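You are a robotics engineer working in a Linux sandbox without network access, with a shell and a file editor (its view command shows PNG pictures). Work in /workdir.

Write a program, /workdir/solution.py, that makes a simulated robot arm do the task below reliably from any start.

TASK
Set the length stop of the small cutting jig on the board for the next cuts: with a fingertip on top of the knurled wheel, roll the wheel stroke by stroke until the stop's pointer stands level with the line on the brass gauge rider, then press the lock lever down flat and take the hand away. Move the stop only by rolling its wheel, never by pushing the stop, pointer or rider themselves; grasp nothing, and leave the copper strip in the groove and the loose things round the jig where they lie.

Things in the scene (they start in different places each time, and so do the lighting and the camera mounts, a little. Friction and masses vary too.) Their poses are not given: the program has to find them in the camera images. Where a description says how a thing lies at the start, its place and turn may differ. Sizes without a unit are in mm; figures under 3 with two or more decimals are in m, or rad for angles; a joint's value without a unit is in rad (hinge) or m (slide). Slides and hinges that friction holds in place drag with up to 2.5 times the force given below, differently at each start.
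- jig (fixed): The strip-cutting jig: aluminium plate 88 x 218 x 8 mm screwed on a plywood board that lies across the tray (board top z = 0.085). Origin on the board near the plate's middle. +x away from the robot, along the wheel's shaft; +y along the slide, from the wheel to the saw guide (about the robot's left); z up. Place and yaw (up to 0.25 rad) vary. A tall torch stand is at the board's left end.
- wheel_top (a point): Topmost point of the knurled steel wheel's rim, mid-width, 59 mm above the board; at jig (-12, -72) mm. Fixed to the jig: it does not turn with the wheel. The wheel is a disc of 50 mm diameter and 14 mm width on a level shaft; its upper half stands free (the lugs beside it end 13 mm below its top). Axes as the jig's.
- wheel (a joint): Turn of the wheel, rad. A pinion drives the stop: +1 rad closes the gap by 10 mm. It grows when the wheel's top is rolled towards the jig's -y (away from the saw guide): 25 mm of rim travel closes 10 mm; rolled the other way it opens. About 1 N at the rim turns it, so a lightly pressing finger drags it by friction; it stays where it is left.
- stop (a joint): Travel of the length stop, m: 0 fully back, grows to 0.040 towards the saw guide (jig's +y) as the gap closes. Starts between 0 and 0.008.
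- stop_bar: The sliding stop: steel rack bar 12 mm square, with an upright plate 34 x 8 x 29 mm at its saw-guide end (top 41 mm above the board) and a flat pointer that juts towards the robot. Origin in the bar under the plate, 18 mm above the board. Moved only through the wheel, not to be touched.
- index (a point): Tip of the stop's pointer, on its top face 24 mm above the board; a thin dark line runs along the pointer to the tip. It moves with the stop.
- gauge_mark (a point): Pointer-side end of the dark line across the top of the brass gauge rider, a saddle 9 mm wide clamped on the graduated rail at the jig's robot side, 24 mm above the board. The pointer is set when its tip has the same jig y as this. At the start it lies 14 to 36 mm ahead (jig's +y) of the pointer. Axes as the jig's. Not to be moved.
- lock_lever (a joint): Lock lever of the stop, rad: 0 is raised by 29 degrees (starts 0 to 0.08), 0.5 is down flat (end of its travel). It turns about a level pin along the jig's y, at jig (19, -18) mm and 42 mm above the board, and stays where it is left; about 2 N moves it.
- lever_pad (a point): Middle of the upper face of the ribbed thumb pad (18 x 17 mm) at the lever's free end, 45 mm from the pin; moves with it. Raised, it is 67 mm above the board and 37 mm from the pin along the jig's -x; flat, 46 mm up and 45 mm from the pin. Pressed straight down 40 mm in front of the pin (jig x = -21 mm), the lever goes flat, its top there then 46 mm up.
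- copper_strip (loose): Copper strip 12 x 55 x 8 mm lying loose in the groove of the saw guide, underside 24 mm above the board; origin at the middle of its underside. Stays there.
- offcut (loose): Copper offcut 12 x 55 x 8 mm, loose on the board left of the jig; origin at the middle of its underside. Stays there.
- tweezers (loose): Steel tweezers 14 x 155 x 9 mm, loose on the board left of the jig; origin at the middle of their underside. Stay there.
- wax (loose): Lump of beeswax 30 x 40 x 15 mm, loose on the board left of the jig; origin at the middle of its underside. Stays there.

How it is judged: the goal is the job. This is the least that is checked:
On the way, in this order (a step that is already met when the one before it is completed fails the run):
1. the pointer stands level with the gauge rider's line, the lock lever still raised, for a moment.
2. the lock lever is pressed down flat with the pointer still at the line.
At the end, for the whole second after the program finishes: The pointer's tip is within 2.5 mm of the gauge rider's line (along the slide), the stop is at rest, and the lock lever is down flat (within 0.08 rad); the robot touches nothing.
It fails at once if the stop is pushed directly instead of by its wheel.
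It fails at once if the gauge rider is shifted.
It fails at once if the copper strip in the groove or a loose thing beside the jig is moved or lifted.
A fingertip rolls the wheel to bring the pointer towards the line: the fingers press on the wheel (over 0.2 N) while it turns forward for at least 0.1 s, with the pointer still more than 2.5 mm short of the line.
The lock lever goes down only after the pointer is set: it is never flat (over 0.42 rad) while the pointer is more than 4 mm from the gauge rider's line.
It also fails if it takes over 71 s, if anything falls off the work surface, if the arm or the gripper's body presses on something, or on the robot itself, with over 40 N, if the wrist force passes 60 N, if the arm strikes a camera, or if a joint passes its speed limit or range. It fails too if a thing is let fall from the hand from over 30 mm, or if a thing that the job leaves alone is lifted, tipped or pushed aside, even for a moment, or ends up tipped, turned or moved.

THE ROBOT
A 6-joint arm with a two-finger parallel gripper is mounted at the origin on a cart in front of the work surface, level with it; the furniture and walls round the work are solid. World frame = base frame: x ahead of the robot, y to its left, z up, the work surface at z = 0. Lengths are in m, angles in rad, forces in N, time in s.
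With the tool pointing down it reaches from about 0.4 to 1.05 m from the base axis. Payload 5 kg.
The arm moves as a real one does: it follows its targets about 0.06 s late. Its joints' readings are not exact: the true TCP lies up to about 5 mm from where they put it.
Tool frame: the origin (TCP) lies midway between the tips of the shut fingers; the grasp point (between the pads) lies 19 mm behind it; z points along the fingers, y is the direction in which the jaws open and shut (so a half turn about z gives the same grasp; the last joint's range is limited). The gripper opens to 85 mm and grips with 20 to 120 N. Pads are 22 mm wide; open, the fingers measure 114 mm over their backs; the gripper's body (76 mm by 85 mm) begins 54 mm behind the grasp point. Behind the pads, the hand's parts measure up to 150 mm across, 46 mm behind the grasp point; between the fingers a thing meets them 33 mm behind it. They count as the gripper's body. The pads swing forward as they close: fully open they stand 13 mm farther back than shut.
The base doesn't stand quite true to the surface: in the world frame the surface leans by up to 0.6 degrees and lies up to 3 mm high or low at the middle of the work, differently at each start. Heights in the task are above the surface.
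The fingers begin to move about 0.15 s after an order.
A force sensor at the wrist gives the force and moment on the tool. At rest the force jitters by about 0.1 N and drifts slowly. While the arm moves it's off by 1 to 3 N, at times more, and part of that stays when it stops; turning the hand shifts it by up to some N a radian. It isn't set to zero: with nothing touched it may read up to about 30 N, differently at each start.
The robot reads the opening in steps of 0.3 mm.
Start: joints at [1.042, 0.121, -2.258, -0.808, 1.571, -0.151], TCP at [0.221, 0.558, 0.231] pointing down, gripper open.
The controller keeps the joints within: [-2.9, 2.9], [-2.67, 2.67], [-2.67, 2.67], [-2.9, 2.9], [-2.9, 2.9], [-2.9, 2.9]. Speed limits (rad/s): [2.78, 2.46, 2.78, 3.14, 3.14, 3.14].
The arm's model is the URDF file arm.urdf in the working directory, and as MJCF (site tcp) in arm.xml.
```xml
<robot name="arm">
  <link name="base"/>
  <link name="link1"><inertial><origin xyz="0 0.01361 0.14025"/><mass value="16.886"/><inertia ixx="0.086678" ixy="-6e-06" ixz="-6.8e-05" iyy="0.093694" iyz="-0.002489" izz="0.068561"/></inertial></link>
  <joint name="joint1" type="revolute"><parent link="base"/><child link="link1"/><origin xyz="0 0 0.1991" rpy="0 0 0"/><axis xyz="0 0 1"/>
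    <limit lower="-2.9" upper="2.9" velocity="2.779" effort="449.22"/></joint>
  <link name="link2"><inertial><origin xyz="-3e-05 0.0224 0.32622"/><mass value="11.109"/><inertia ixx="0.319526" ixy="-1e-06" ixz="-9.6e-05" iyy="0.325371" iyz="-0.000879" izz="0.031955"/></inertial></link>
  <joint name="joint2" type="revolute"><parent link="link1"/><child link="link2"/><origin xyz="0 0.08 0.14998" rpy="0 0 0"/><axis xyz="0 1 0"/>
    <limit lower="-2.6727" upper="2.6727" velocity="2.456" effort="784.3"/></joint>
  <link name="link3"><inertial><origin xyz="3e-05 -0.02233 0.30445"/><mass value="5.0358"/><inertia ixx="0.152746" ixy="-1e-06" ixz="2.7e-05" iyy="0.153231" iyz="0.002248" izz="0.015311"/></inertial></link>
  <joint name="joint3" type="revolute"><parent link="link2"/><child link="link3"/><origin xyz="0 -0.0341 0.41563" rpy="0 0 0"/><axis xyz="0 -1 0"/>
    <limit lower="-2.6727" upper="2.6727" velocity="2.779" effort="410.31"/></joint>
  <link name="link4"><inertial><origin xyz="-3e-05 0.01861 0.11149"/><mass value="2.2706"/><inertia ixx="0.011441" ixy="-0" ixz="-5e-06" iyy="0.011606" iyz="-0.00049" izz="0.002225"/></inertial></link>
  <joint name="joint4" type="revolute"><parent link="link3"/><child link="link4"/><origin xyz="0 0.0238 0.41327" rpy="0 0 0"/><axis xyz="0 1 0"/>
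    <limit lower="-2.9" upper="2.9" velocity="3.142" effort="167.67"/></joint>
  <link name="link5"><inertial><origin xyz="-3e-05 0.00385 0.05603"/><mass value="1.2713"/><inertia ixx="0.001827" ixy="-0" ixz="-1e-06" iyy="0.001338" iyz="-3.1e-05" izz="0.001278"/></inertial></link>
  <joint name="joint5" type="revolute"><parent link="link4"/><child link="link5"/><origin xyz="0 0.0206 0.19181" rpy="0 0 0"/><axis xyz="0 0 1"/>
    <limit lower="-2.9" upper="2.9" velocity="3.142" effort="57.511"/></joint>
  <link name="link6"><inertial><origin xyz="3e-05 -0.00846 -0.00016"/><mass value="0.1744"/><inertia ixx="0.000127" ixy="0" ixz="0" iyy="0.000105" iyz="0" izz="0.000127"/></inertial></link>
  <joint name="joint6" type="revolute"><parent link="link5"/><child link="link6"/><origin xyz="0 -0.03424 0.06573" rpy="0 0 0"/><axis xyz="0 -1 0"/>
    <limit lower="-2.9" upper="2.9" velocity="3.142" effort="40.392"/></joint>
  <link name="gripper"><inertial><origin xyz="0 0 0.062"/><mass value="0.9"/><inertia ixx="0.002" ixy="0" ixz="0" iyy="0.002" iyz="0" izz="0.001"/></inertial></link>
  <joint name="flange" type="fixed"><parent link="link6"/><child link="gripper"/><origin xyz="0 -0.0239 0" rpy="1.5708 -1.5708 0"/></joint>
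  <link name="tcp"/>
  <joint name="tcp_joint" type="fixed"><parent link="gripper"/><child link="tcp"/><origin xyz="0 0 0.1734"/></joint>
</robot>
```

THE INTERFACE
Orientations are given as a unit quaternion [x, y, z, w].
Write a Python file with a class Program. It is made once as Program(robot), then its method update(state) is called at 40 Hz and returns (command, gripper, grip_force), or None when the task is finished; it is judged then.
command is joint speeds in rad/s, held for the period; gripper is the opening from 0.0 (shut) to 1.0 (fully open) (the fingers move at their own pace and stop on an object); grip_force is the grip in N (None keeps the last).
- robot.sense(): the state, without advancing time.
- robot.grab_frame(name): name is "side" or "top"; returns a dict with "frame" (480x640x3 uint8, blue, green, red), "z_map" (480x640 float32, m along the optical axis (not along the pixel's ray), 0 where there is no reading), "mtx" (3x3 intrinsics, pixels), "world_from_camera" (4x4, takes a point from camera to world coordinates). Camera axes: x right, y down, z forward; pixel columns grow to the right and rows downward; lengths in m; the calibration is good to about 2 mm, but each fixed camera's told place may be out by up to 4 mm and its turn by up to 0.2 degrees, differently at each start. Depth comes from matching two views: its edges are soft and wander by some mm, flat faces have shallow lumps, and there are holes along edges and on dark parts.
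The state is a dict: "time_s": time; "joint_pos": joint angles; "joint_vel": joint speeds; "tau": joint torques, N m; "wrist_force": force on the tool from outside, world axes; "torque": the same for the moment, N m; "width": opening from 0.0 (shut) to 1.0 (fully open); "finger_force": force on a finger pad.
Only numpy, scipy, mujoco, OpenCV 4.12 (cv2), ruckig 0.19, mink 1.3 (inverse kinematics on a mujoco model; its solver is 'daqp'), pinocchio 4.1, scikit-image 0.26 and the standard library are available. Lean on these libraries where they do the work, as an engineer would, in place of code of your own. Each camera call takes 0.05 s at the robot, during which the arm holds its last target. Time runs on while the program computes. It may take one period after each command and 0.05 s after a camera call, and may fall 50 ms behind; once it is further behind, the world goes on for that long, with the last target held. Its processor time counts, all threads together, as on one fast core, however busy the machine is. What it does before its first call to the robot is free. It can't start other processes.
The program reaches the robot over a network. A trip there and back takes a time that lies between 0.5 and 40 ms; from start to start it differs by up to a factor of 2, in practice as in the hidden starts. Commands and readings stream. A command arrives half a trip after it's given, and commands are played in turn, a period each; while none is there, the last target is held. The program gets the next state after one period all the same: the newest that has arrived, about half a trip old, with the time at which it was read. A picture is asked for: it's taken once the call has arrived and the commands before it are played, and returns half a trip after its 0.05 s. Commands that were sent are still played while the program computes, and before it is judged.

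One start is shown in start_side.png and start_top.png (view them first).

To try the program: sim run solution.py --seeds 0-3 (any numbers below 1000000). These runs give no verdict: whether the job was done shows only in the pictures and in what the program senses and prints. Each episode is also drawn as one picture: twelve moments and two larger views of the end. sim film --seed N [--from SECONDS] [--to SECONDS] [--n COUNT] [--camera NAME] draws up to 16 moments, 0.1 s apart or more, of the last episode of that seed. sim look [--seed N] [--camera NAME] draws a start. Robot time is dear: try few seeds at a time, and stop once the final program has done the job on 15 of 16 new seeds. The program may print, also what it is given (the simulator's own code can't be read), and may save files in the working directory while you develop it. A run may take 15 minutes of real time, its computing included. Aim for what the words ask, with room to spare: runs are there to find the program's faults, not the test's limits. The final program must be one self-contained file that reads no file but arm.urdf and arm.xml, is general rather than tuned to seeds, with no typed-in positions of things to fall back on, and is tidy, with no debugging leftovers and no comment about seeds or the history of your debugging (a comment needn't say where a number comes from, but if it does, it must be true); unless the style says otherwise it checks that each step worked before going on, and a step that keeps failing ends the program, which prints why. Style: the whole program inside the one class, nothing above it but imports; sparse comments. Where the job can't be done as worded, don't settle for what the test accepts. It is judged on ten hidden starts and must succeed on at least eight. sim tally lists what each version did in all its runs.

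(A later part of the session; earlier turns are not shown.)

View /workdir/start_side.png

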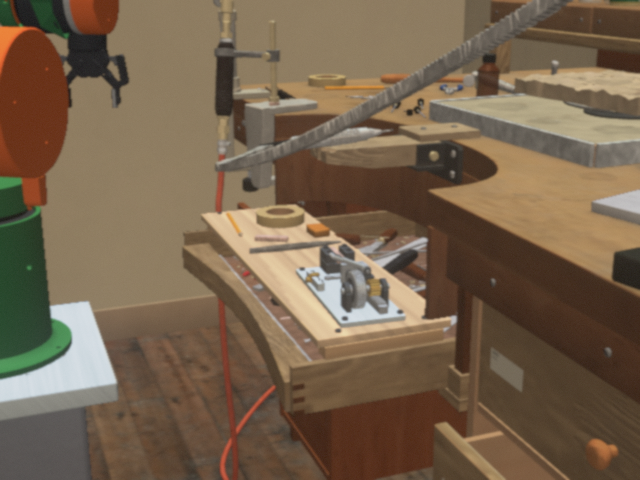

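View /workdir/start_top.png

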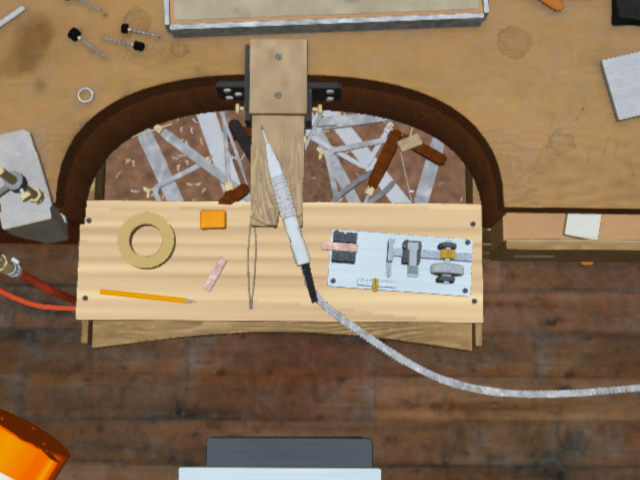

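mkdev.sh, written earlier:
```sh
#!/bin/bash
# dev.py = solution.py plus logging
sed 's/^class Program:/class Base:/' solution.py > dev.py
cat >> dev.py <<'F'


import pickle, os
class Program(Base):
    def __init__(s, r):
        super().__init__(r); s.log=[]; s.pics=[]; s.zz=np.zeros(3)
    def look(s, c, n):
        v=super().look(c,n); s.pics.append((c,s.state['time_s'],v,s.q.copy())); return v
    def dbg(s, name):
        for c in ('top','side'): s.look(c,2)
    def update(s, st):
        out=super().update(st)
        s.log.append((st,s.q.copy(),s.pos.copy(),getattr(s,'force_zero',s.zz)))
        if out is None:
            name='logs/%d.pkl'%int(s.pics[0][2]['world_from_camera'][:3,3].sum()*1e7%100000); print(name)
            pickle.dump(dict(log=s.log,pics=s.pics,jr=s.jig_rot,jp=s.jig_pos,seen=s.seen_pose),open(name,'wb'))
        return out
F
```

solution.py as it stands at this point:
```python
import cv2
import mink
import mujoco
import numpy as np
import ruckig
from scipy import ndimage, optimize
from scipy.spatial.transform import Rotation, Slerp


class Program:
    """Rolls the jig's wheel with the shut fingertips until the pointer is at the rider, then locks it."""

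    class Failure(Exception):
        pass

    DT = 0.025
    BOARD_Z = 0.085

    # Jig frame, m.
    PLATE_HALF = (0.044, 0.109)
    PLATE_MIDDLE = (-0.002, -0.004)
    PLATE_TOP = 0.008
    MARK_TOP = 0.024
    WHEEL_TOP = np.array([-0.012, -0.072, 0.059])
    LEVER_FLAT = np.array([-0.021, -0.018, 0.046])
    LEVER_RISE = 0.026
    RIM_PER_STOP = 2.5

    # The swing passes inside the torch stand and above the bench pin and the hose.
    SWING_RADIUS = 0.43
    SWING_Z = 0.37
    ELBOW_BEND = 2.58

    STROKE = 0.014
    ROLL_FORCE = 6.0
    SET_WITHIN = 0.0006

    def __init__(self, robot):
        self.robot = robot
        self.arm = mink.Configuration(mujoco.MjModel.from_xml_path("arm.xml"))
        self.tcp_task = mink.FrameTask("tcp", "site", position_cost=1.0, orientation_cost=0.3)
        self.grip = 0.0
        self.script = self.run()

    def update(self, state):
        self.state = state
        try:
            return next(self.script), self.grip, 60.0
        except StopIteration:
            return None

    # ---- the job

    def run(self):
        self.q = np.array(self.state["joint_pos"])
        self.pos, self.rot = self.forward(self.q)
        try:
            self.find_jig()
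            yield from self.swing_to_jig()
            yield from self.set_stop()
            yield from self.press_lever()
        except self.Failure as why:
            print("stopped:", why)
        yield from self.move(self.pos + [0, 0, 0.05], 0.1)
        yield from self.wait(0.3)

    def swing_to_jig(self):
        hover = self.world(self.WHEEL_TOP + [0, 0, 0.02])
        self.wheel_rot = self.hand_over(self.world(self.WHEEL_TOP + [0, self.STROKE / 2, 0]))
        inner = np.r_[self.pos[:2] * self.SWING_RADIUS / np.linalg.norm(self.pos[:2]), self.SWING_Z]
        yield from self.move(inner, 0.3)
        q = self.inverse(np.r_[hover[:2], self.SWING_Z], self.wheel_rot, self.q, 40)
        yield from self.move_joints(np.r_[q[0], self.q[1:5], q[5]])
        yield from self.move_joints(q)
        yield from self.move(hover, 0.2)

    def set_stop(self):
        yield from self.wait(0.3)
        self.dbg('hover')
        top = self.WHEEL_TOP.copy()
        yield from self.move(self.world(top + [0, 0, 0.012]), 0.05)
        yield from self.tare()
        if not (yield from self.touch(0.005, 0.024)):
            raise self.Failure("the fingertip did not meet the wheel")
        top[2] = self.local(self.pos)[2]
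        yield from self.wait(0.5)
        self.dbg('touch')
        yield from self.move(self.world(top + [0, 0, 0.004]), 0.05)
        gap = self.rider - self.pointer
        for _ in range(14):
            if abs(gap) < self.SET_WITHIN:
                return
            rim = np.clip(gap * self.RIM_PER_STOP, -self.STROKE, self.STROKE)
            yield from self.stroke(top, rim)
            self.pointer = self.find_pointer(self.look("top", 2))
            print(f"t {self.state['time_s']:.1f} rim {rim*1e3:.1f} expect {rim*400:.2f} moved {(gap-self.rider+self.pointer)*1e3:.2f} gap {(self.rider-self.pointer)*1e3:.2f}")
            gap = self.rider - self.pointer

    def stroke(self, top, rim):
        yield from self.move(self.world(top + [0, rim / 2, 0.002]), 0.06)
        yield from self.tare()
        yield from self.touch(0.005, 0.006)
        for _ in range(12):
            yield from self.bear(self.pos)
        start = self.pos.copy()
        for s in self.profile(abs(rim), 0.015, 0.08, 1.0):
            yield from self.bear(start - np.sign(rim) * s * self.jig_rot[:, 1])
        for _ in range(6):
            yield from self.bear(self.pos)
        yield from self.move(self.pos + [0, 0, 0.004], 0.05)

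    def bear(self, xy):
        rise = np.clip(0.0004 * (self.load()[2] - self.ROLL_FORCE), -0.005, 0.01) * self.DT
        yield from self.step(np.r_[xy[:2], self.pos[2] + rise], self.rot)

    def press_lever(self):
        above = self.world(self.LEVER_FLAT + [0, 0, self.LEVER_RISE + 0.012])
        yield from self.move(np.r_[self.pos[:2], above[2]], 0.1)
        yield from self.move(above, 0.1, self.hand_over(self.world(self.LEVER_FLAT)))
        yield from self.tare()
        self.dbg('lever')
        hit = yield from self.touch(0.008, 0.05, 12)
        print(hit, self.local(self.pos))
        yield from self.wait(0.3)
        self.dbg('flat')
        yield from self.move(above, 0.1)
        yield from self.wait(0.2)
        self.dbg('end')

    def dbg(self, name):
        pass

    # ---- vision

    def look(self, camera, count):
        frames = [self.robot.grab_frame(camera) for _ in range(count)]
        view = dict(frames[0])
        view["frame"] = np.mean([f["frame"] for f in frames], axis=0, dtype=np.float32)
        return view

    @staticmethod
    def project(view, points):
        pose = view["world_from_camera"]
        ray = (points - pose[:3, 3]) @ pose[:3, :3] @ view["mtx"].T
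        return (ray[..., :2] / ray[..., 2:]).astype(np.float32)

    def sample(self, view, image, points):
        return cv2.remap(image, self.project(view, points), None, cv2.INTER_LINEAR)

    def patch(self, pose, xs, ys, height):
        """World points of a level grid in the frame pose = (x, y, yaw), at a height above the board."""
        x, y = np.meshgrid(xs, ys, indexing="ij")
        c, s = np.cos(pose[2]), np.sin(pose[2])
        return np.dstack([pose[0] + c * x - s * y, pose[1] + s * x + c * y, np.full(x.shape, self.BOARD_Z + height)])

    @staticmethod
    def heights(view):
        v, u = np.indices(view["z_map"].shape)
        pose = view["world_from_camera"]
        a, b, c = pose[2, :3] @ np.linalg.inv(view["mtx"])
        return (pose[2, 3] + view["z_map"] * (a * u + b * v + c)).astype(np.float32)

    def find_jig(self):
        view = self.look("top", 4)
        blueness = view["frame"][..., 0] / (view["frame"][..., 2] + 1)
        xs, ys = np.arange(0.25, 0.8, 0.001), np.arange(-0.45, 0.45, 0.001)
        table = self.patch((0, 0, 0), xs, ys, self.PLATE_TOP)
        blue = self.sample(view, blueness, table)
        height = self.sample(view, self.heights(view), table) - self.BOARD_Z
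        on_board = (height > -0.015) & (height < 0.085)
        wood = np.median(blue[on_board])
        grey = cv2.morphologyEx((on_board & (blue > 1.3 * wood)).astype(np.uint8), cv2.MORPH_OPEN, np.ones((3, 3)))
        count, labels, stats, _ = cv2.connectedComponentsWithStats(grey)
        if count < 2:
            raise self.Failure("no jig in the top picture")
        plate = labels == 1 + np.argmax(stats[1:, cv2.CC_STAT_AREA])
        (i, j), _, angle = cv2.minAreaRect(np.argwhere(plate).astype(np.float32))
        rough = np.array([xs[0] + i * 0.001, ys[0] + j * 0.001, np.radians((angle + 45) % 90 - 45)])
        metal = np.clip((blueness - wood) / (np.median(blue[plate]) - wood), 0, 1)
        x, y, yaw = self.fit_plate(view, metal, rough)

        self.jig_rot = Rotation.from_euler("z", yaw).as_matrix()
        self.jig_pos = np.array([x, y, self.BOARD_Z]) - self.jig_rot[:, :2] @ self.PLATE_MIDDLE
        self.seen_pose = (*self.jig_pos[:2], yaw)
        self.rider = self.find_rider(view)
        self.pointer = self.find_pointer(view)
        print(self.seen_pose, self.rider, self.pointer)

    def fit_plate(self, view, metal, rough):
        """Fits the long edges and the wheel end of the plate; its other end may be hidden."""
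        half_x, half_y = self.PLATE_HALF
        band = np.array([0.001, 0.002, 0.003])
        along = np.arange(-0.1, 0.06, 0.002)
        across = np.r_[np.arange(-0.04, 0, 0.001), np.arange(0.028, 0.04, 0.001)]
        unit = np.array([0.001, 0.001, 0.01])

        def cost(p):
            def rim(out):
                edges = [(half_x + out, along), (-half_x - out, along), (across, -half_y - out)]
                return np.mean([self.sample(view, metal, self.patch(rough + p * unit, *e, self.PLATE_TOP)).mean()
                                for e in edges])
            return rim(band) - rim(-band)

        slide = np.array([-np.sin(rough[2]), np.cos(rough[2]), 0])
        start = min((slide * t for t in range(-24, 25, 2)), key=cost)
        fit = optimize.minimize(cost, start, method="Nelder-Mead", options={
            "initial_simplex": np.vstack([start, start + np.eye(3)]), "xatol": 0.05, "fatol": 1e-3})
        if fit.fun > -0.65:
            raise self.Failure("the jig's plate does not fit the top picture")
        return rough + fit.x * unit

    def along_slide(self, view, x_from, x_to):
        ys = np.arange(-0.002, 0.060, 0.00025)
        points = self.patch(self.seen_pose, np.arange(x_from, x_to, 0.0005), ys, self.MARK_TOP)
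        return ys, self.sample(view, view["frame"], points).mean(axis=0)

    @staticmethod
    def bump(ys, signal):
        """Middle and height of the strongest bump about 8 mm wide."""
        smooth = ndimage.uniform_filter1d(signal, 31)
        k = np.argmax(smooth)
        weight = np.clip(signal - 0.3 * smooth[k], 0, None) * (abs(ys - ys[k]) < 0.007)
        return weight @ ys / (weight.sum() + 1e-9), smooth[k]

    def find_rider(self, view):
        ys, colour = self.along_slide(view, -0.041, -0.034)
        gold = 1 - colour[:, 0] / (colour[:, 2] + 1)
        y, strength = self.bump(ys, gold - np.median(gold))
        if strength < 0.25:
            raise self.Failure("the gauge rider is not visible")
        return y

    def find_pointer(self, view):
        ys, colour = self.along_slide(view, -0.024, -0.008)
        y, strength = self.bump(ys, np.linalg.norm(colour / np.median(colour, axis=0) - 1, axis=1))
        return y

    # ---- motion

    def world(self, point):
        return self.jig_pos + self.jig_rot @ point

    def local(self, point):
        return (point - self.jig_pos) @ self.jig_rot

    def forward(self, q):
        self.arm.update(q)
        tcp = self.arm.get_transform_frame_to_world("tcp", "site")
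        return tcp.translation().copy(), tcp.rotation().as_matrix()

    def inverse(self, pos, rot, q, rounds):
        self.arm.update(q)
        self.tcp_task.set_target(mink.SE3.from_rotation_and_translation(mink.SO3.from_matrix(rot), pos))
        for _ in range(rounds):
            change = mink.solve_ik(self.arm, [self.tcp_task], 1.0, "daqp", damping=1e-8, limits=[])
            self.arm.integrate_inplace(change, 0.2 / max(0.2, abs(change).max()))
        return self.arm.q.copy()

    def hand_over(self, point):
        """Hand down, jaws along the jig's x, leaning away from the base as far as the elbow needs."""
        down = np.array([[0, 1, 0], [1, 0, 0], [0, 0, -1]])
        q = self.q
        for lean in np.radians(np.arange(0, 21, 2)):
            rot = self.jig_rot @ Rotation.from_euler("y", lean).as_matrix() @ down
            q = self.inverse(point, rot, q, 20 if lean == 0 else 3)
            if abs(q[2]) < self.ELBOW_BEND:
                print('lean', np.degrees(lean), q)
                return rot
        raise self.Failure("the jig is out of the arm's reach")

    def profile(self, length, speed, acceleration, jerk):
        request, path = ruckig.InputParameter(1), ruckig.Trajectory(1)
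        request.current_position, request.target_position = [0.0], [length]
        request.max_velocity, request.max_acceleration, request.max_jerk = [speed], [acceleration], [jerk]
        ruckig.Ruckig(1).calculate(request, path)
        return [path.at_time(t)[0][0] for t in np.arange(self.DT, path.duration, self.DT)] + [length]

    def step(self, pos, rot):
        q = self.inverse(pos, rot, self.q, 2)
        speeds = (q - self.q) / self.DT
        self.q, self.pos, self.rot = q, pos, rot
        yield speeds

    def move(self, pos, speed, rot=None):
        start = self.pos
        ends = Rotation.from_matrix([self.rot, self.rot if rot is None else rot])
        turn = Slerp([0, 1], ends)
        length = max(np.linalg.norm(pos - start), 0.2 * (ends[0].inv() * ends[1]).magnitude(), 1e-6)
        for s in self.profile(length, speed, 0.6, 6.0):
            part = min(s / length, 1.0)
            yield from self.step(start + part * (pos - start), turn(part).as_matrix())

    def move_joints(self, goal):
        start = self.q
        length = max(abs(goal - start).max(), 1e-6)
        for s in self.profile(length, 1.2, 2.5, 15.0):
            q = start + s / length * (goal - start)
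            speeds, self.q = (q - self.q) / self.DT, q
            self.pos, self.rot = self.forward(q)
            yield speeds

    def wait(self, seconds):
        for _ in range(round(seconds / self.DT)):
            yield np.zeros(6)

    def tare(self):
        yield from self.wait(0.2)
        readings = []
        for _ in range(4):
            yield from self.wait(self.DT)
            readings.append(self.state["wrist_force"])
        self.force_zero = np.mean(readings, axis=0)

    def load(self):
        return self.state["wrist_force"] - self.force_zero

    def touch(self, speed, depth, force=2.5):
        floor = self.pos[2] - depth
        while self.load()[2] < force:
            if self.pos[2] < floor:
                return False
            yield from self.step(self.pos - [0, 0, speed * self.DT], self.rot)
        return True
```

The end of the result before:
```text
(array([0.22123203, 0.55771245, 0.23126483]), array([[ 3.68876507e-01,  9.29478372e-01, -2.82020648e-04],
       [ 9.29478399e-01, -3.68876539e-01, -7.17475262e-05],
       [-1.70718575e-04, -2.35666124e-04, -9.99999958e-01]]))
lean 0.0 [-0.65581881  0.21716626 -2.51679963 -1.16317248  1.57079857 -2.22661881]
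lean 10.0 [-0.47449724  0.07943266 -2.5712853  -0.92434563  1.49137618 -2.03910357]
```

```bash
cd /workdir; sed -i 's/down = np.array(\[\[0, 1, 0\], \[1, 0, 0\]/down = np.array([[0, -1, 0], [-1, 0, 0]/' solution.py; ./mkdev.sh; sim run dev.py --seeds 0; ls pics logs
```

```text
seed 0: stopped at 38.73 s: the program stopped with an error, or used up its computing time (38.73 s)
  peaks (forces smoothed over 0.04 s; joint_speed as a share of its limit): {'wrist_N': 38.35, 'joint_speed': 0.45}
  printed:
    Traceback (most recent call last):
      File "/workdir/dev.py", line 339, in update
        pickle.dump(dict(log=s.log,pics=s.pics,jr=s.jig_rot,jp=s.jig_pos,seen=s.seen_pose),open(name,'wb'))
        ~~~~~~~~~~~^^^^^^^^^^^^^^^^^^^^^^^^^^^^^^^^^^^^^^^^^^^^^^^^^^^^^^^^^^^^^^^^^^^^^^^^^^^^^^^^^^^^^^^^
    OSError: [Errno 27] File too large
    (np.float64(0.4782626067348636), np.float64(-0.18055062183295398), np.float64(-0.2455223696849138)) 0.03160659679677144 0.008214529646634373
    lean 0.0 [-0.66800896  0.20417147 -2.53673412 -1.17010592  1.57079482  1.14830606]
    t 13.9 rim 14.0 expect 5.60 moved 5.66 gap 17.73
    t 17.1 rim 14.0 expect 5.60 moved 3.73 gap 14.00
    t 20.3 rim 14.0 expect 5.60 moved 4.02 gap 9.98
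    t 23.5 rim 14.0 expect 5.60 moved 4.33 gap 5.65
    t 26.7 rim 14.0 expect 5.60 moved 4.14 gap 1.51
    t 29.2 rim 3.8 expect 1.51 moved 1.62 gap -0.11
    lean 2.0 [-0.58094998  0.20610438 -2.56363914 -1.16598104  1.55930689  1.23555444]
    True [-0.021  -0.018   0.0448]
    logs/75017.pkl
seed 0 drawn, picture: /workdir/pics/film_17_0.png
1 run
logs:
75017.pkl

pics:
film_17_0.png
```

View /workdir/pics/film_17_0.png

```bash
cd /workdir; ls -la logs; python3 - <<'E'
import pickle,io
# the dump was cut short by the file size cap: recover the complete leading part
class U(pickle._Unpickler): pass
u=U(open('logs/75017.pkl','rb'))
try: u.load()
except Exception as e: print(repr(e))
log=[x for x in u.memo.values() if isinstance(x,list) and len(x)>500]
pics=[x for x in u.memo.values() if isinstance(x,tuple) and len(x)==4 and isinstance(x[0],str)]
print([len(l) for l in log],[(p[0],p[1]) for p in pics])
pickle.dump((log,pics),open('rec.pkl','wb'))
E
```

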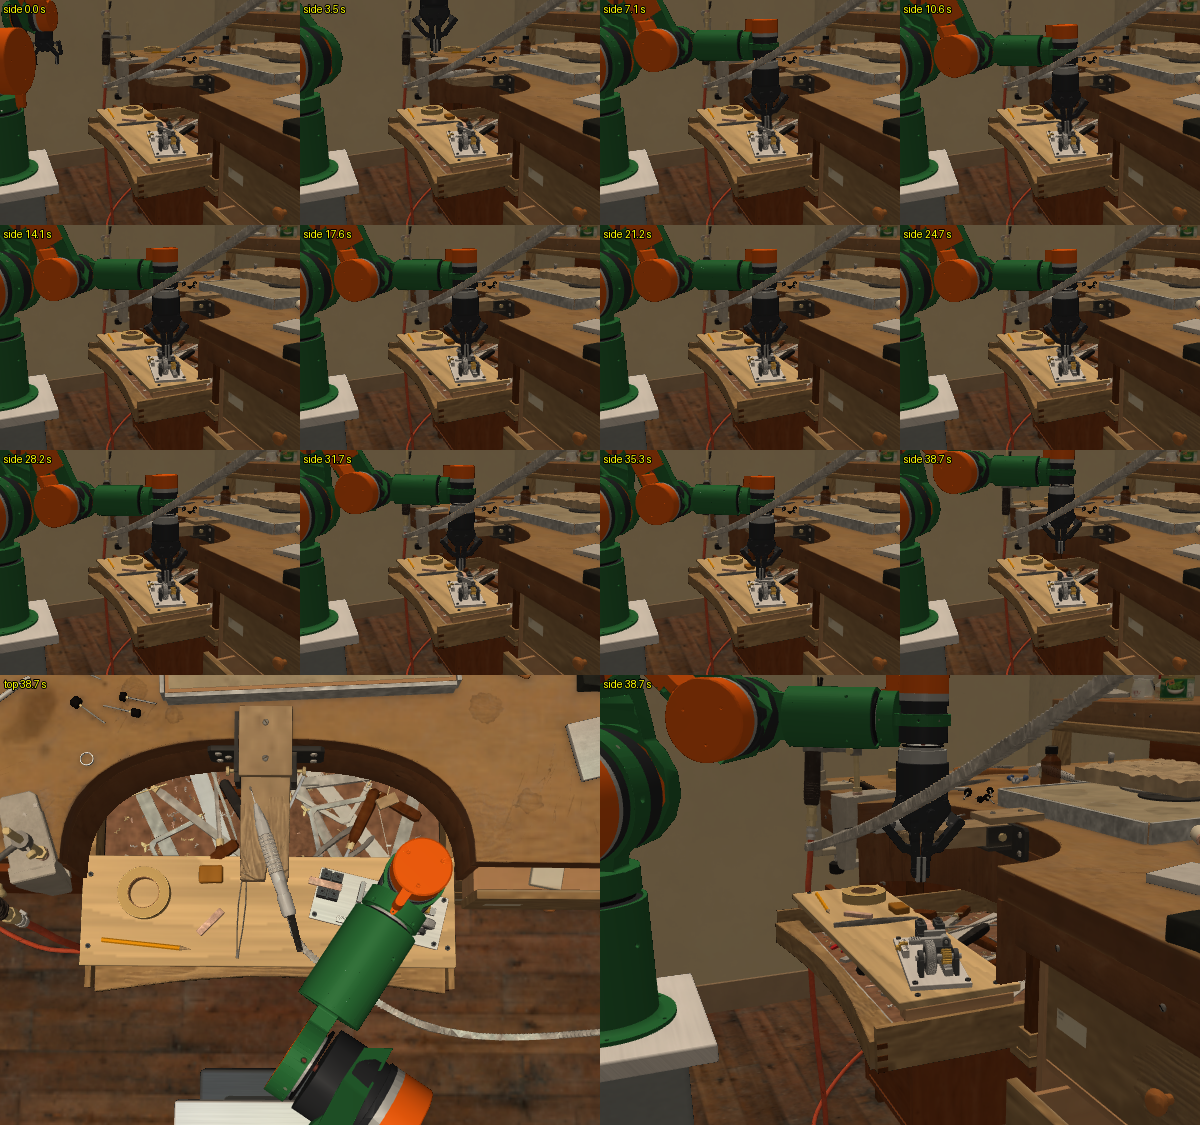

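```text
total 65544
drwxr-xr-x 2 agent agent     4096 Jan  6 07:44 .
drwxr-xr-x 5 agent agent     4096 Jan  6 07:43 ..
-rw-r--r-- 1 agent agent 67108864 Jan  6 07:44 75017.pkl
EOFError()
[1477] [('top', 0.0), ('top', 6.225), ('side', 6.225), ('top', 10.3333), ('side', 10.3333), ('top', 13.8833), ('top', 17.0833), ('top', 20.3083), ('top', 23.5083), ('top', 26.7417), ('top', 29.2167), ('top', 30.9667), ('side', 30.9667)]
```

```bash
cd /workdir; cat > plot.py <<'E'
import numpy as np,cv2,solution
from scipy.spatial.transform import Rotation as R
def plot(log,jp,jr,t0,t1,out='a.png'):
    p=solution.Program(None)
    t=np.array([l[0]['time_s'] for l in log]);k=(t>t0)&(t<t1);L=[l for l,a in zip(log,k) if a];t=t[k]
    F=np.array([(l[0]['wrist_force']-l[3])@jr for l in L]);C=(np.array([l[2] for l in L])-jp)@jr*1e3
    M=(np.array([p.forward(l[0]['joint_pos'])[0] for l in L])-jp)@jr*1e3
    W=1800
    def pan(ys,lo,hi,st,H=300):
        im=np.full((H,W,3),255,np.uint8)
        for v in np.arange(np.ceil(lo/st)*st,hi,st):
            y=int((hi-v)/(hi-lo)*H);cv2.line(im,(0,y),(W,y),(220,220,220));cv2.putText(im,'%g'%v,(0,y),0,.4,(0,0,0))
        for v in np.arange(np.ceil(t0),t1):
            x=int((v-t0)/(t1-t0)*W);cv2.line(im,(x,0),(x,H),(220,220,220));cv2.putText(im,'%g'%v,(x,H-3),0,.4,(0,0,0))
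        for y,c in zip(ys,[(0,0,255),(0,160,0),(255,0,0)]): cv2.polylines(im,[np.c_[(t-t0)/(t1-t0)*W,(hi-y)/(hi-lo)*H].astype(np.int32)],False,c)
        return im
    zl=C[:,2].min();ym=np.median(C[:,1]);xm=np.median(C[:,0])
    cv2.imwrite(out,np.vstack([pan(F.T,-8,max(16,F.max()),2,400),pan([C[:,2],M[:,2]],zl-1,zl+7,1),pan([C[:,1],M[:,1]],ym-10,ym+10,2,200),pan([C[:,0],M[:,0]],xm-2,xm+2,1,120)]))
E
python3 - <<'E'
from plot import *
import pickle
log,pics=pickle.load(open('rec.pkl','rb'));log=log[0]
jp=np.array([.47826,-.18055,.085]);jr=R.from_euler('z',-.2455).as_matrix()
plot(log,jp,jr,7,21);plot(log,jp,jr,30,38,'b.png')
ims=[]
for i in(1,5,10,2,4,12):
    c,t,v,q=pics[i];im=v['frame'].astype(np.uint8)
    ims.append(cv2.resize(im[190:340,320:480] if c=='top' else im[190:340,280:440],None,fx=4,fy=4,interpolation=cv2.INTER_CUBIC))
cv2.imwrite('c.png',np.vstack([np.hstack(ims[:3]),np.hstack(ims[3:])]))
E
```

View /workdir/a.png

View /workdir/b.png

View /workdir/c.png

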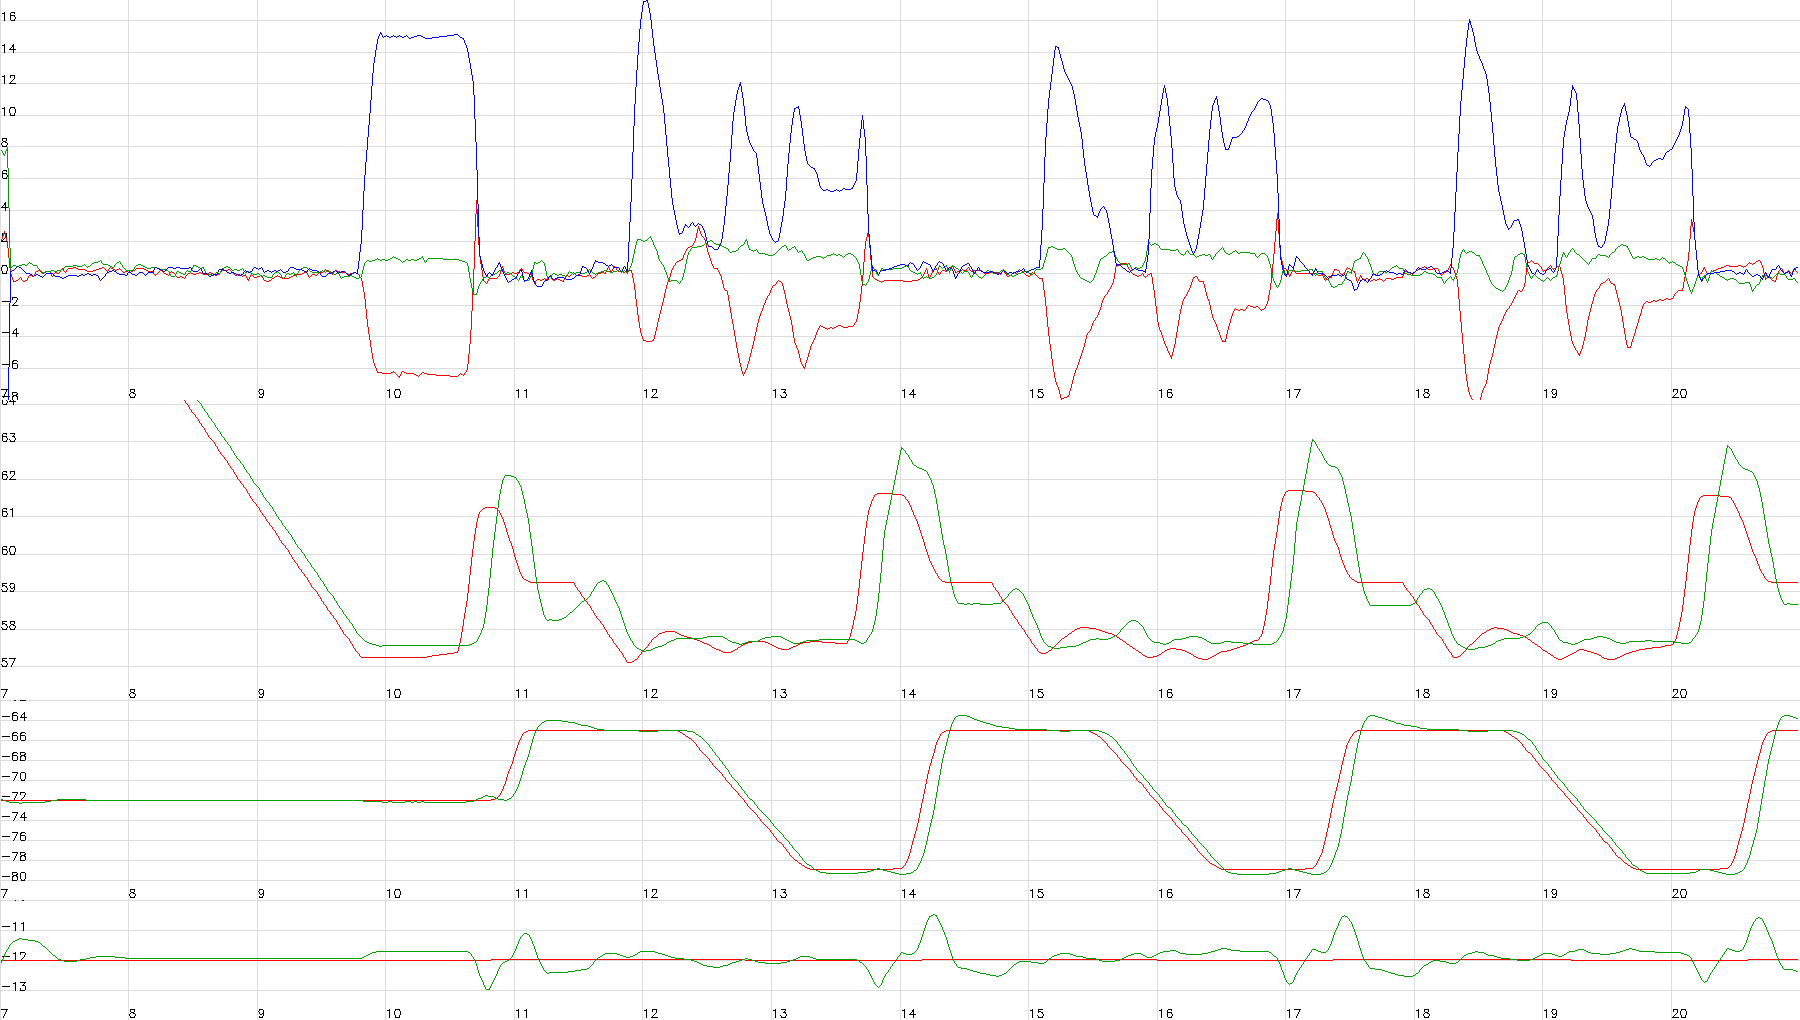

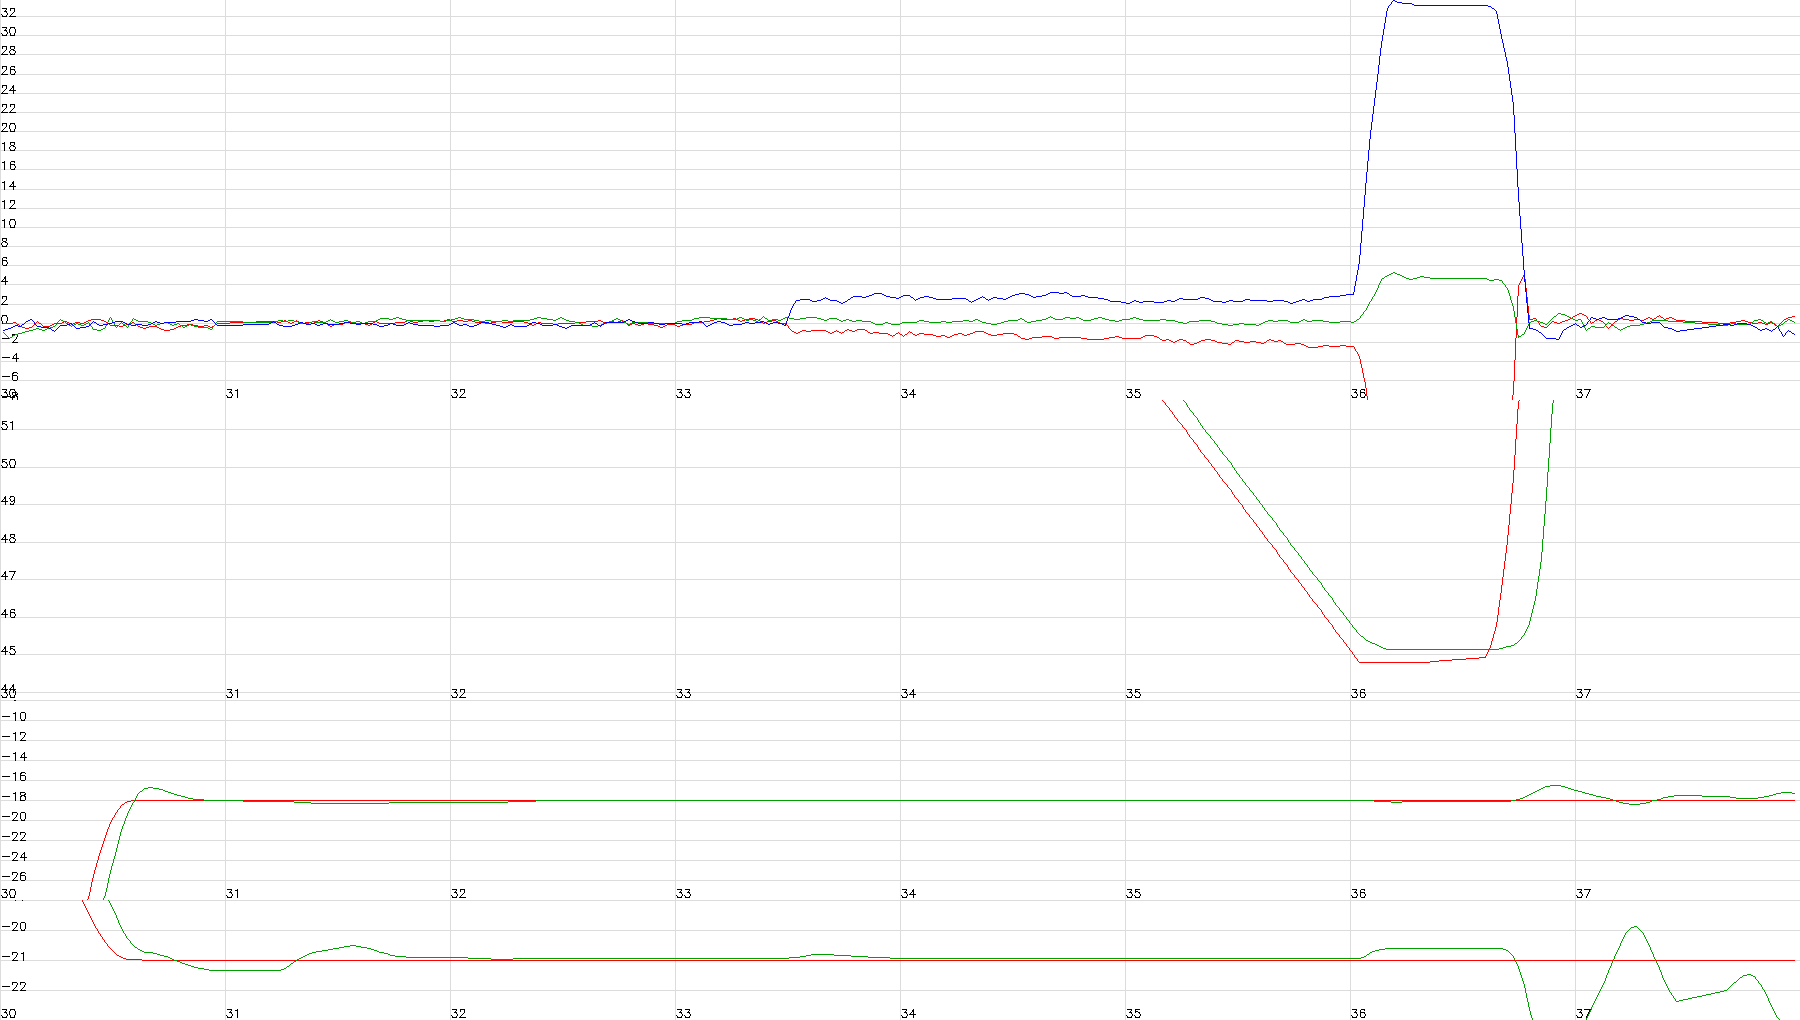

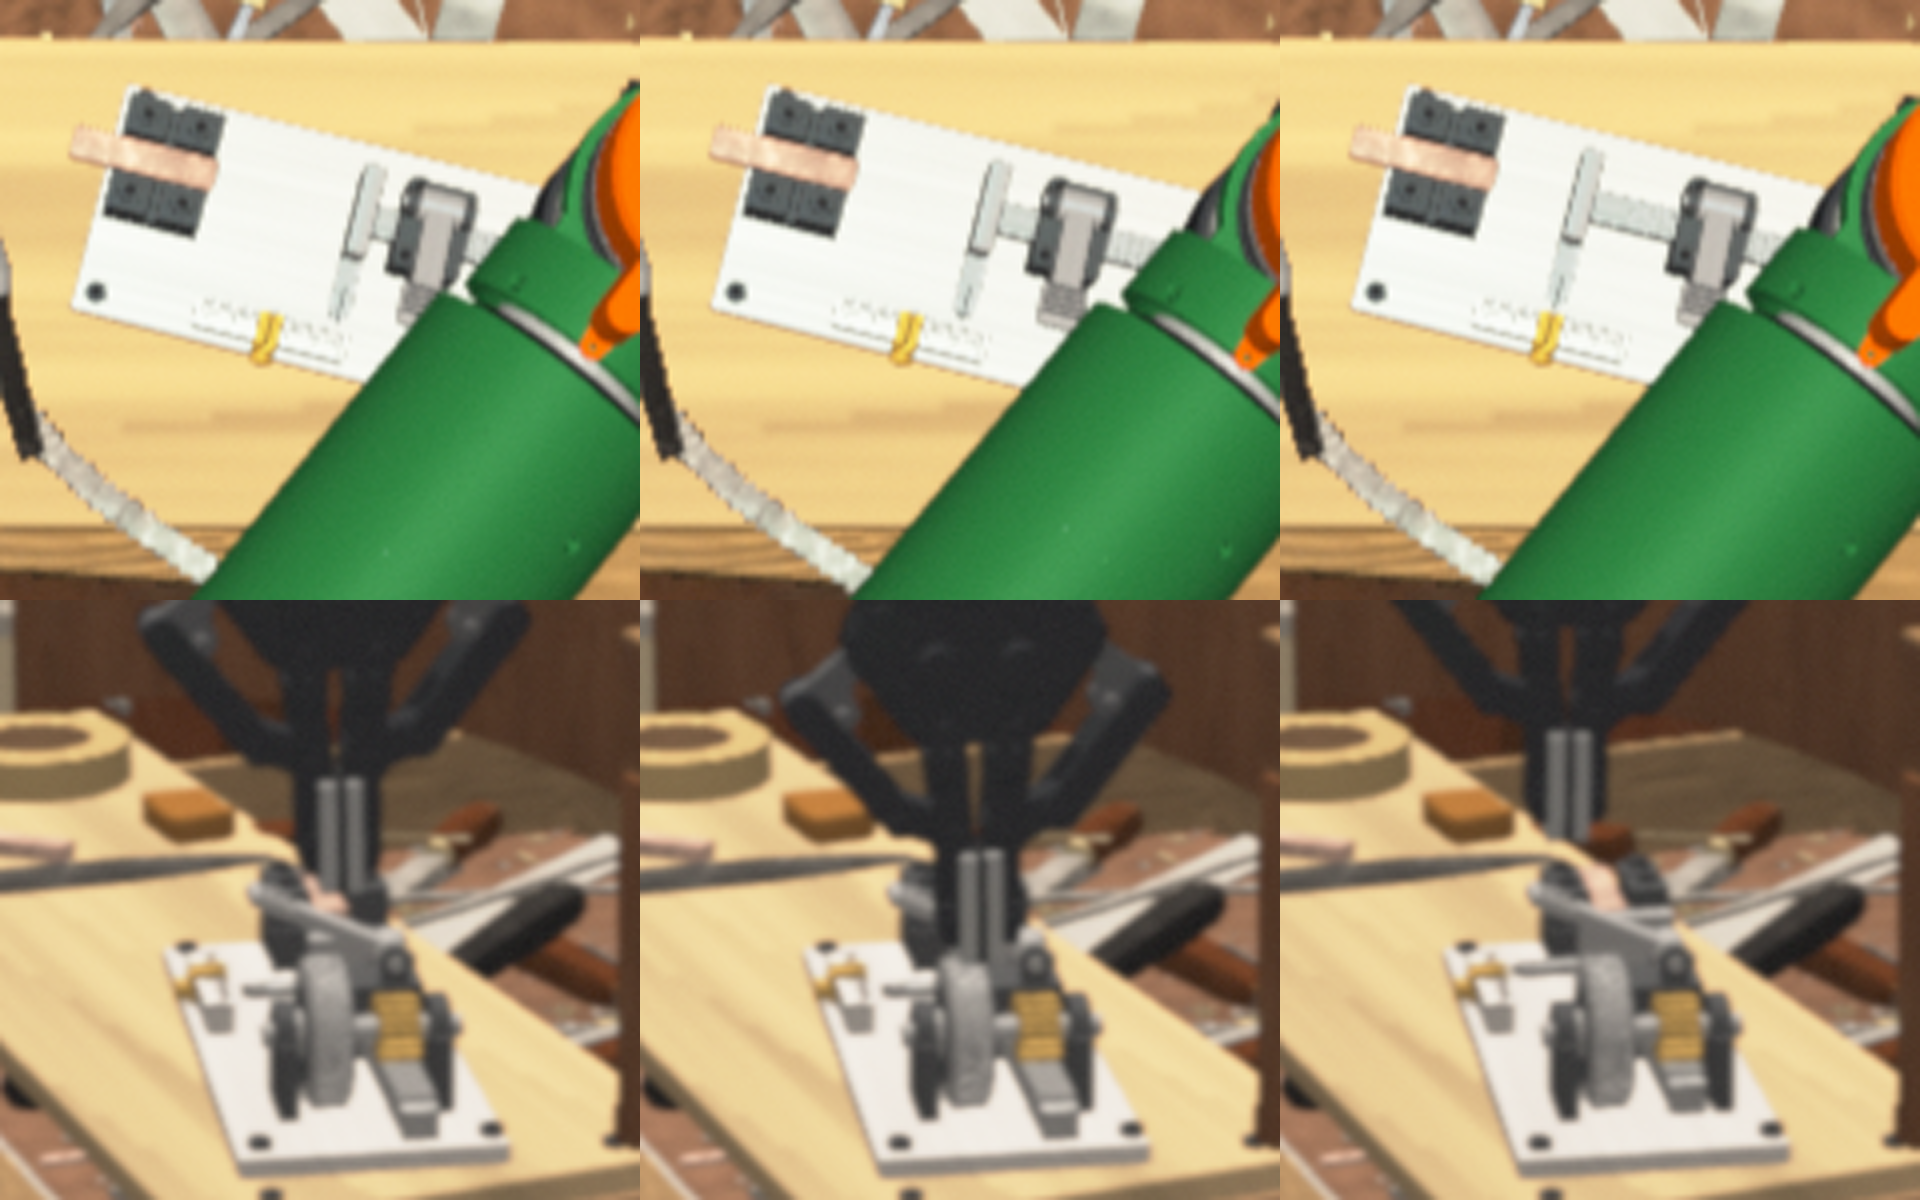

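```bash
cd /workdir; python3 - <<'E'
import re
s=open('solution.py').read()
a=s.index("    STROKE = 0.014");b=s.index("    def __init__")
s=s[:a]+'''    LOOK_RADIUS = 0.50
    LOOK_SWING = 0.08

    STROKE = 0.018
    LIFT = 0.004
    CREEP = 0.0025
    ROLL_FORCE = 7.0
    LEVER_FORCE = 11.0
    BUMP_FORCE = 25.0
    AIM = 0.0006
    GOOD_ENOUGH = 0.0015
    ROLL_UNTIL = 54.0

'''+s[b:]
a=s.index("    def update");b=s.index("    # ---- vision")
s=s[:a]+'''    def update(self, state):
        self.state = state
        try:
            return next(self.script), 0.0, 60.0
        except StopIteration:
            return None

    # ---- the job

    def run(self):
        self.q = np.array(self.state["joint_pos"])
        self.pos, self.rot = self.forward(self.q)
        self.force_zero = np.array(self.state["wrist_force"])
        try:
            self.find_jig()
            yield from self.swing_to_jig()
            yield from self.feel_wheel()
            yield from self.set_stop()
            yield from self.press_lever()
            yield from self.read_pointer(0.0)
            if abs(self.gap()) > self.GOOD_ENOUGH:
                raise self.Failure(f"the pointer is {self.gap() * 1e3:.1f} mm off after locking")
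            print(f"set and locked, pointer {self.gap() * 1e3:.1f} mm from the line")
        except self.Failure as why:
            print("stopped:", why)
        yield from self.move(self.pos + [0, 0, 0.04], 0.1, guarded=False)
        yield from self.wait(0.3)
        self.dbg('end')

    def gap(self):
        return self.rider - self.pointer

    def swing_to_jig(self):
        hover = self.world(self.WHEEL_TOP + [0, 0, 0.015])
        self.wheel_rot = self.hand_over(self.world(self.WHEEL_TOP + [0, self.STROKE / 2, 0]))
        inner = np.r_[self.pos[:2] * self.SWING_RADIUS / np.linalg.norm(self.pos[:2]), self.SWING_Z]
        yield from self.move(inner, 0.3)
        q = self.inverse(np.r_[hover[:2], self.SWING_Z], self.wheel_rot, self.q, 25)
        yield from self.move_joints(np.r_[q[0], self.q[1:5], q[5]])
        yield from self.move_joints(q)
        yield from self.tare()
        yield from self.move(hover, 0.2)
        if self.state["width"] > 0.05:
            raise self.Failure("the fingers did not shut")

    def feel_wheel(self):
        """Finds the height at which the fingertip meets the wheel, as the arm's joints tell it."""
        yield from self.tare()
        self.dbg('hover')
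        if not (yield from self.descend(self.pos[2] - 0.027, 0.005, 2.5)):
            raise self.Failure("the fingertip did not meet the wheel")
        self.top = np.r_[self.WHEEL_TOP[:2], self.tip_height()]
        print('top', self.top)

    def set_stop(self):
        stalls = 0
        while abs(self.gap()) > self.AIM and stalls < 4 and self.state["time_s"] < self.ROLL_UNTIL:
            rim = np.clip(self.gap() * self.RIM_PER_STOP, -self.STROKE, self.STROKE)
            travel, before = rim / self.RIM_PER_STOP, self.pointer
            yield from self.stroke(rim, self.ROLL_FORCE + 2.0 * stalls)
            yield from self.read_pointer(travel)
            print(f"t {self.state['time_s']:.1f} expect {travel*1e3:.2f} moved {(self.pointer-before)*1e3:.2f} gap {self.gap()*1e3:.2f}")
            if (self.pointer - before) / travel < 0.4:
                stalls += 1
        if abs(self.gap()) > self.GOOD_ENOUGH:
            raise self.Failure(f"rolling the wheel leaves the pointer {self.gap() * 1e3:.1f} mm from the line")

    def stroke(self, rim, force):
        """Drags the wheel's top by rim towards the jig's -y under the flat of the fingertips."""
        start = self.world(self.top + [0, rim / 2, 0])
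        # The floor keeps a fingertip that lands beside the crown from wedging against the rim.
        floor = start[2] - 0.0001 * force
        if self.pos[2] < start[2] + self.LIFT / 2:
            yield from self.move(np.r_[self.pos[:2], start[2] + self.LIFT], 0.05)
        yield from self.move(start + [0, 0, self.LIFT], 0.12, self.wheel_rot)
        yield from self.tare()
        yield from self.descend(start[2] + 0.001, 0.008, 2.5)
        yield from self.descend(floor, self.CREEP, 2.5)
        for s in [0.0] * 4 + self.profile(abs(rim), 0.018, 0.08, 1.0) + [abs(rim)] * 6:
            self.guard()
            pos = start - np.sign(rim) * s * self.jig_rot[:, 1]
            pos[2] = max(floor, self.pos[2] + 0.0001 * (self.load()[2] - force) * self.DT)
            yield from self.step(pos, self.rot)
        yield from self.move(self.pos + [0, 0, self.LIFT], 0.02, guarded=False)

    def read_pointer(self, travel):
        """Measures the pointer, swinging the forearm aside if it hides it from the top camera."""
        least = self.pointer + min(travel, 0.0)
        for attempt in range(3):
            if attempt:
                yield from self.move_aside(attempt * self.LOOK_SWING)
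            yield from self.wait(0.1)
            pointer = self.find_pointer(self.look("top", 2), least)
            if pointer is not None:
                self.pointer = pointer
                return
            print('hidden', attempt)
        raise self.Failure("the pointer is not visible")

    def move_aside(self, swing):
        # Drawing in as well as swinging keeps the hand off the bench's corner.
        x, y, z = self.world(self.top)
        radius, bearing = min(np.hypot(x, y), self.LOOK_RADIUS), np.arctan2(y, x) - swing
        aside = [radius * np.cos(bearing), radius * np.sin(bearing), max(self.pos[2], z + 1.5 * self.LIFT)]
        yield from self.move(np.array(aside), 0.15, self.wheel_rot)

    def press_lever(self):
        flat = self.world(self.LEVER_FLAT + [0, 0, self.top[2] - self.WHEEL_TOP[2]])
        above = flat + [0, 0, self.LEVER_RISE + 0.008]
        rot = self.hand_over(flat)
        yield from self.move(np.r_[self.pos[:2], above[2]], 0.1)
        for _ in range(2):
            yield from self.move(above, 0.1, rot)
            yield from self.tare()
            yield from self.descend(flat[2] + 0.005, 0.015, self.LEVER_FORCE)
            stopped = yield from self.descend(flat[2] - 0.004, self.CREEP, self.LEVER_FORCE)
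            short = self.tip_height() - self.local(flat)[2]
            print('lever', stopped, short)
            yield from self.move(above, 0.08, guarded=False)
            if stopped and short < 0.003:
                yield from self.move(np.r_[self.world(self.top)[:2], above[2]], 0.1, self.wheel_rot)
                return
        raise self.Failure("the lock lever's end stop was not felt at the height of the flat lever")

    def dbg(self, name):
        pass

'''+s[b:]
s=s.replace("        self.grip = 0.0\n","")
a=s.index("        self.seen_pose = ");b=s.index("    def fit_plate")
s=s[:a]+'''        self.jig_pose = (*self.jig_pos[:2], yaw)
        self.plate_colour = np.median(self.along_slide(view, *self.POINTER_X, 0.0)[1], axis=0)
        self.rider = self.find_rider(view)
        self.pointer = self.find_pointer(view, 0.007)
        if self.pointer is None:
            raise self.Failure("the pointer is not visible")
        print(np.round(self.jig_pose,3), 'gap', self.gap())

'''+s[b:]
s=s.replace("    RIM_PER_STOP","    POINTER_X = (-0.024, -0.008)\n    RIDER_X = (-0.041, -0.034)\n    RIM_PER_STOP",1)
s=s.replace('''x_from, x_to):
        ys = np.arange(-0.002, 0.060, 0.00025)
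        points = self.patch(self.seen_pose''','''x_from, x_to, y_from):
        ys = np.arange(y_from, 0.062, 0.00025)
        points = self.patch(self.jig_pose''')
s=s.replace("self.along_slide(view, -0.041, -0.034)","self.along_slide(view, *self.RIDER_X, 0.0)")
a=s.index("    def find_pointer");b=s.index("    # ---- motion")
s=s[:a]+'''    def find_pointer(self, view, least):
        """Jig y of the pointer, known to be past least; None unless it stands alone on bare plate."""
        ys, colour = self.along_slide(view, *self.POINTER_X, least - 0.009)
        plate = np.median(colour, axis=0)
        contrast = np.linalg.norm(colour / plate - 1, axis=1)
        y, strength = self.bump(ys, contrast)
        clutter = contrast[abs(ys - y) > 0.007].max()
        if abs(plate / self.plate_colour - 1).max() > 0.2 or y < least - 0.002 or strength < max(0.04, 2 * clutter):
            return None
        return y

'''+s[b:]
s=s.replace("def move(self, pos, speed, rot=None):","def move(self, pos, speed, rot=None, guarded=True):").replace("            part = min(s / length, 1.0)\n","            if guarded:\n                self.guard()\n            part = min(s / length, 1.0)\n")
s=s.replace("        yield from self.wait(0.2)\n        readings","        yield from self.wait(0.15)\n        readings")
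a=s.index("    def touch")
s=s[:a]+'''    def guard(self):
        if np.linalg.norm(self.load()) > self.BUMP_FORCE:
            raise self.Failure("the hand met an unexpected force")

    def tip_height(self):
        return self.local(self.forward(self.state["joint_pos"])[0])[2]

    def descend(self, floor, speed, force):
        """Goes down to floor; True if the force is met first."""
        while self.load()[2] < force:
            if self.pos[2] <= floor:
                return False
            yield from self.step(np.r_[self.pos[:2], max(floor, self.pos[2] - speed * self.DT)], self.rot)
        return True
'''
s=s.replace('''        self.top = np.r_[self.WHEEL_TOP[:2], self.tip_height()]
''','''        self.top = np.r_[self.WHEEL_TOP[:2], self.tip_height()]
        yield from self.move(self.pos + [0, 0, self.LIFT], 0.02, guarded=False)
''').replace('''        if self.pos[2] < start[2] + self.LIFT / 2:
            yield from self.move(np.r_[self.pos[:2], start[2] + self.LIFT], 0.05)
''','')
open('solution.py','w').write(s)
m=open('mkdev.sh').read()
m=m.replace("s.pics.append((c,s.state['time_s'],v,s.q.copy()))","s.pics.append((c,s.state['time_s'],dict(v,frame=(v['frame']+.5).astype(np.uint8),z_map=None),s.q.copy()))").replace("s.seen_pose","s.jig_pose").replace("; print(name)","; print(name)")
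open('mkdev.sh','w').write(m)
E
rm logs/*; ./mkdev.sh; sim run dev.py --seeds 1-3
```

```text
seed 1: ran (31.79 s)
  peaks (forces smoothed over 0.04 s; joint_speed as a share of its limit): {'wrist_N': 18.57, 'joint_speed': 0.45}
  printed:
    [ 0.463 -0.17   0.224] gap 0.019323092710869995
    lean 0.0 [-0.64021419  0.22125623 -2.5104509  -1.16090843  1.57079353  0.70637264]
    top [-0.012      -0.072       0.05593423]
    t 14.5 expect 7.20 moved 6.81 gap 12.52
    t 18.4 expect 7.20 moved 7.02 gap 5.50
    t 22.0 expect 5.50 moved 5.21 gap 0.29
    lean 4.0 [-0.56919492  0.20195196 -2.56586216 -1.14800603  1.52105478  0.77861136]
    lever True 0.0007536488634401484
    set and locked, pointer 0.3 mm from the line
    logs/45635.pkl
seed 2: ran (35.53 s)
  peaks (forces smoothed over 0.04 s; joint_speed as a share of its limit): {'wrist_N': 18.55, 'joint_speed': 0.45}
  printed:
    [ 0.481 -0.157 -0.206] gap 0.02652049967834074
    lean 0.0 [-0.62223816  0.19383726 -2.5523692  -1.17540676  1.57079484  1.15427115]
    top [-0.012      -0.072       0.05437369]
    t 14.6 expect 7.20 moved 7.25 gap 19.27
    t 18.5 expect 7.20 moved 7.51 gap 11.76
    t 22.4 expect 7.20 moved 6.99 gap 4.77
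    t 25.9 expect 4.77 moved 5.09 gap -0.32
    lean 2.0 [-0.5377532   0.21670426 -2.57845711 -1.19136014  1.55941873  1.23894389]
    lever True 0.0008108443472381877
    set and locked, pointer -0.3 mm from the line
    logs/12499.pkl
seed 3: ran (39.94 s)
  peaks (forces smoothed over 0.04 s; joint_speed as a share of its limit): {'wrist_N': 18.3, 'joint_speed': 0.45}
  printed:
    [ 0.49  -0.159  0.043] gap 0.03554028602881378
    lean 0.0 [-0.60408902  0.23532676 -2.4884161  -1.1529436   1.57079411  0.92410934]
    top [-0.012     -0.072      0.0532686]
    t 14.9 expect 7.20 moved 7.19 gap 28.35
    t 18.7 expect 7.20 moved 7.83 gap 20.52
    t 22.5 expect 7.20 moved 7.05 gap 13.46
    t 26.3 expect 7.20 moved 6.25 gap 7.21
    t 30.2 expect 7.20 moved 7.11 gap 0.10
    lean 0.0 [-0.5420257   0.26686816 -2.56170121 -1.25776998  1.5707943   0.98617266]
    lever True 0.0006968940077214936
    set and locked, pointer 0.1 mm from the line
    logs/23447.pkl
seed 1 drawn, picture: /workdir/pics/film_20_1.png
seed 2 drawn, picture: /workdir/pics/film_20_2.png
seed 3 drawn, picture: /workdir/pics/film_20_3.png
3 run
```

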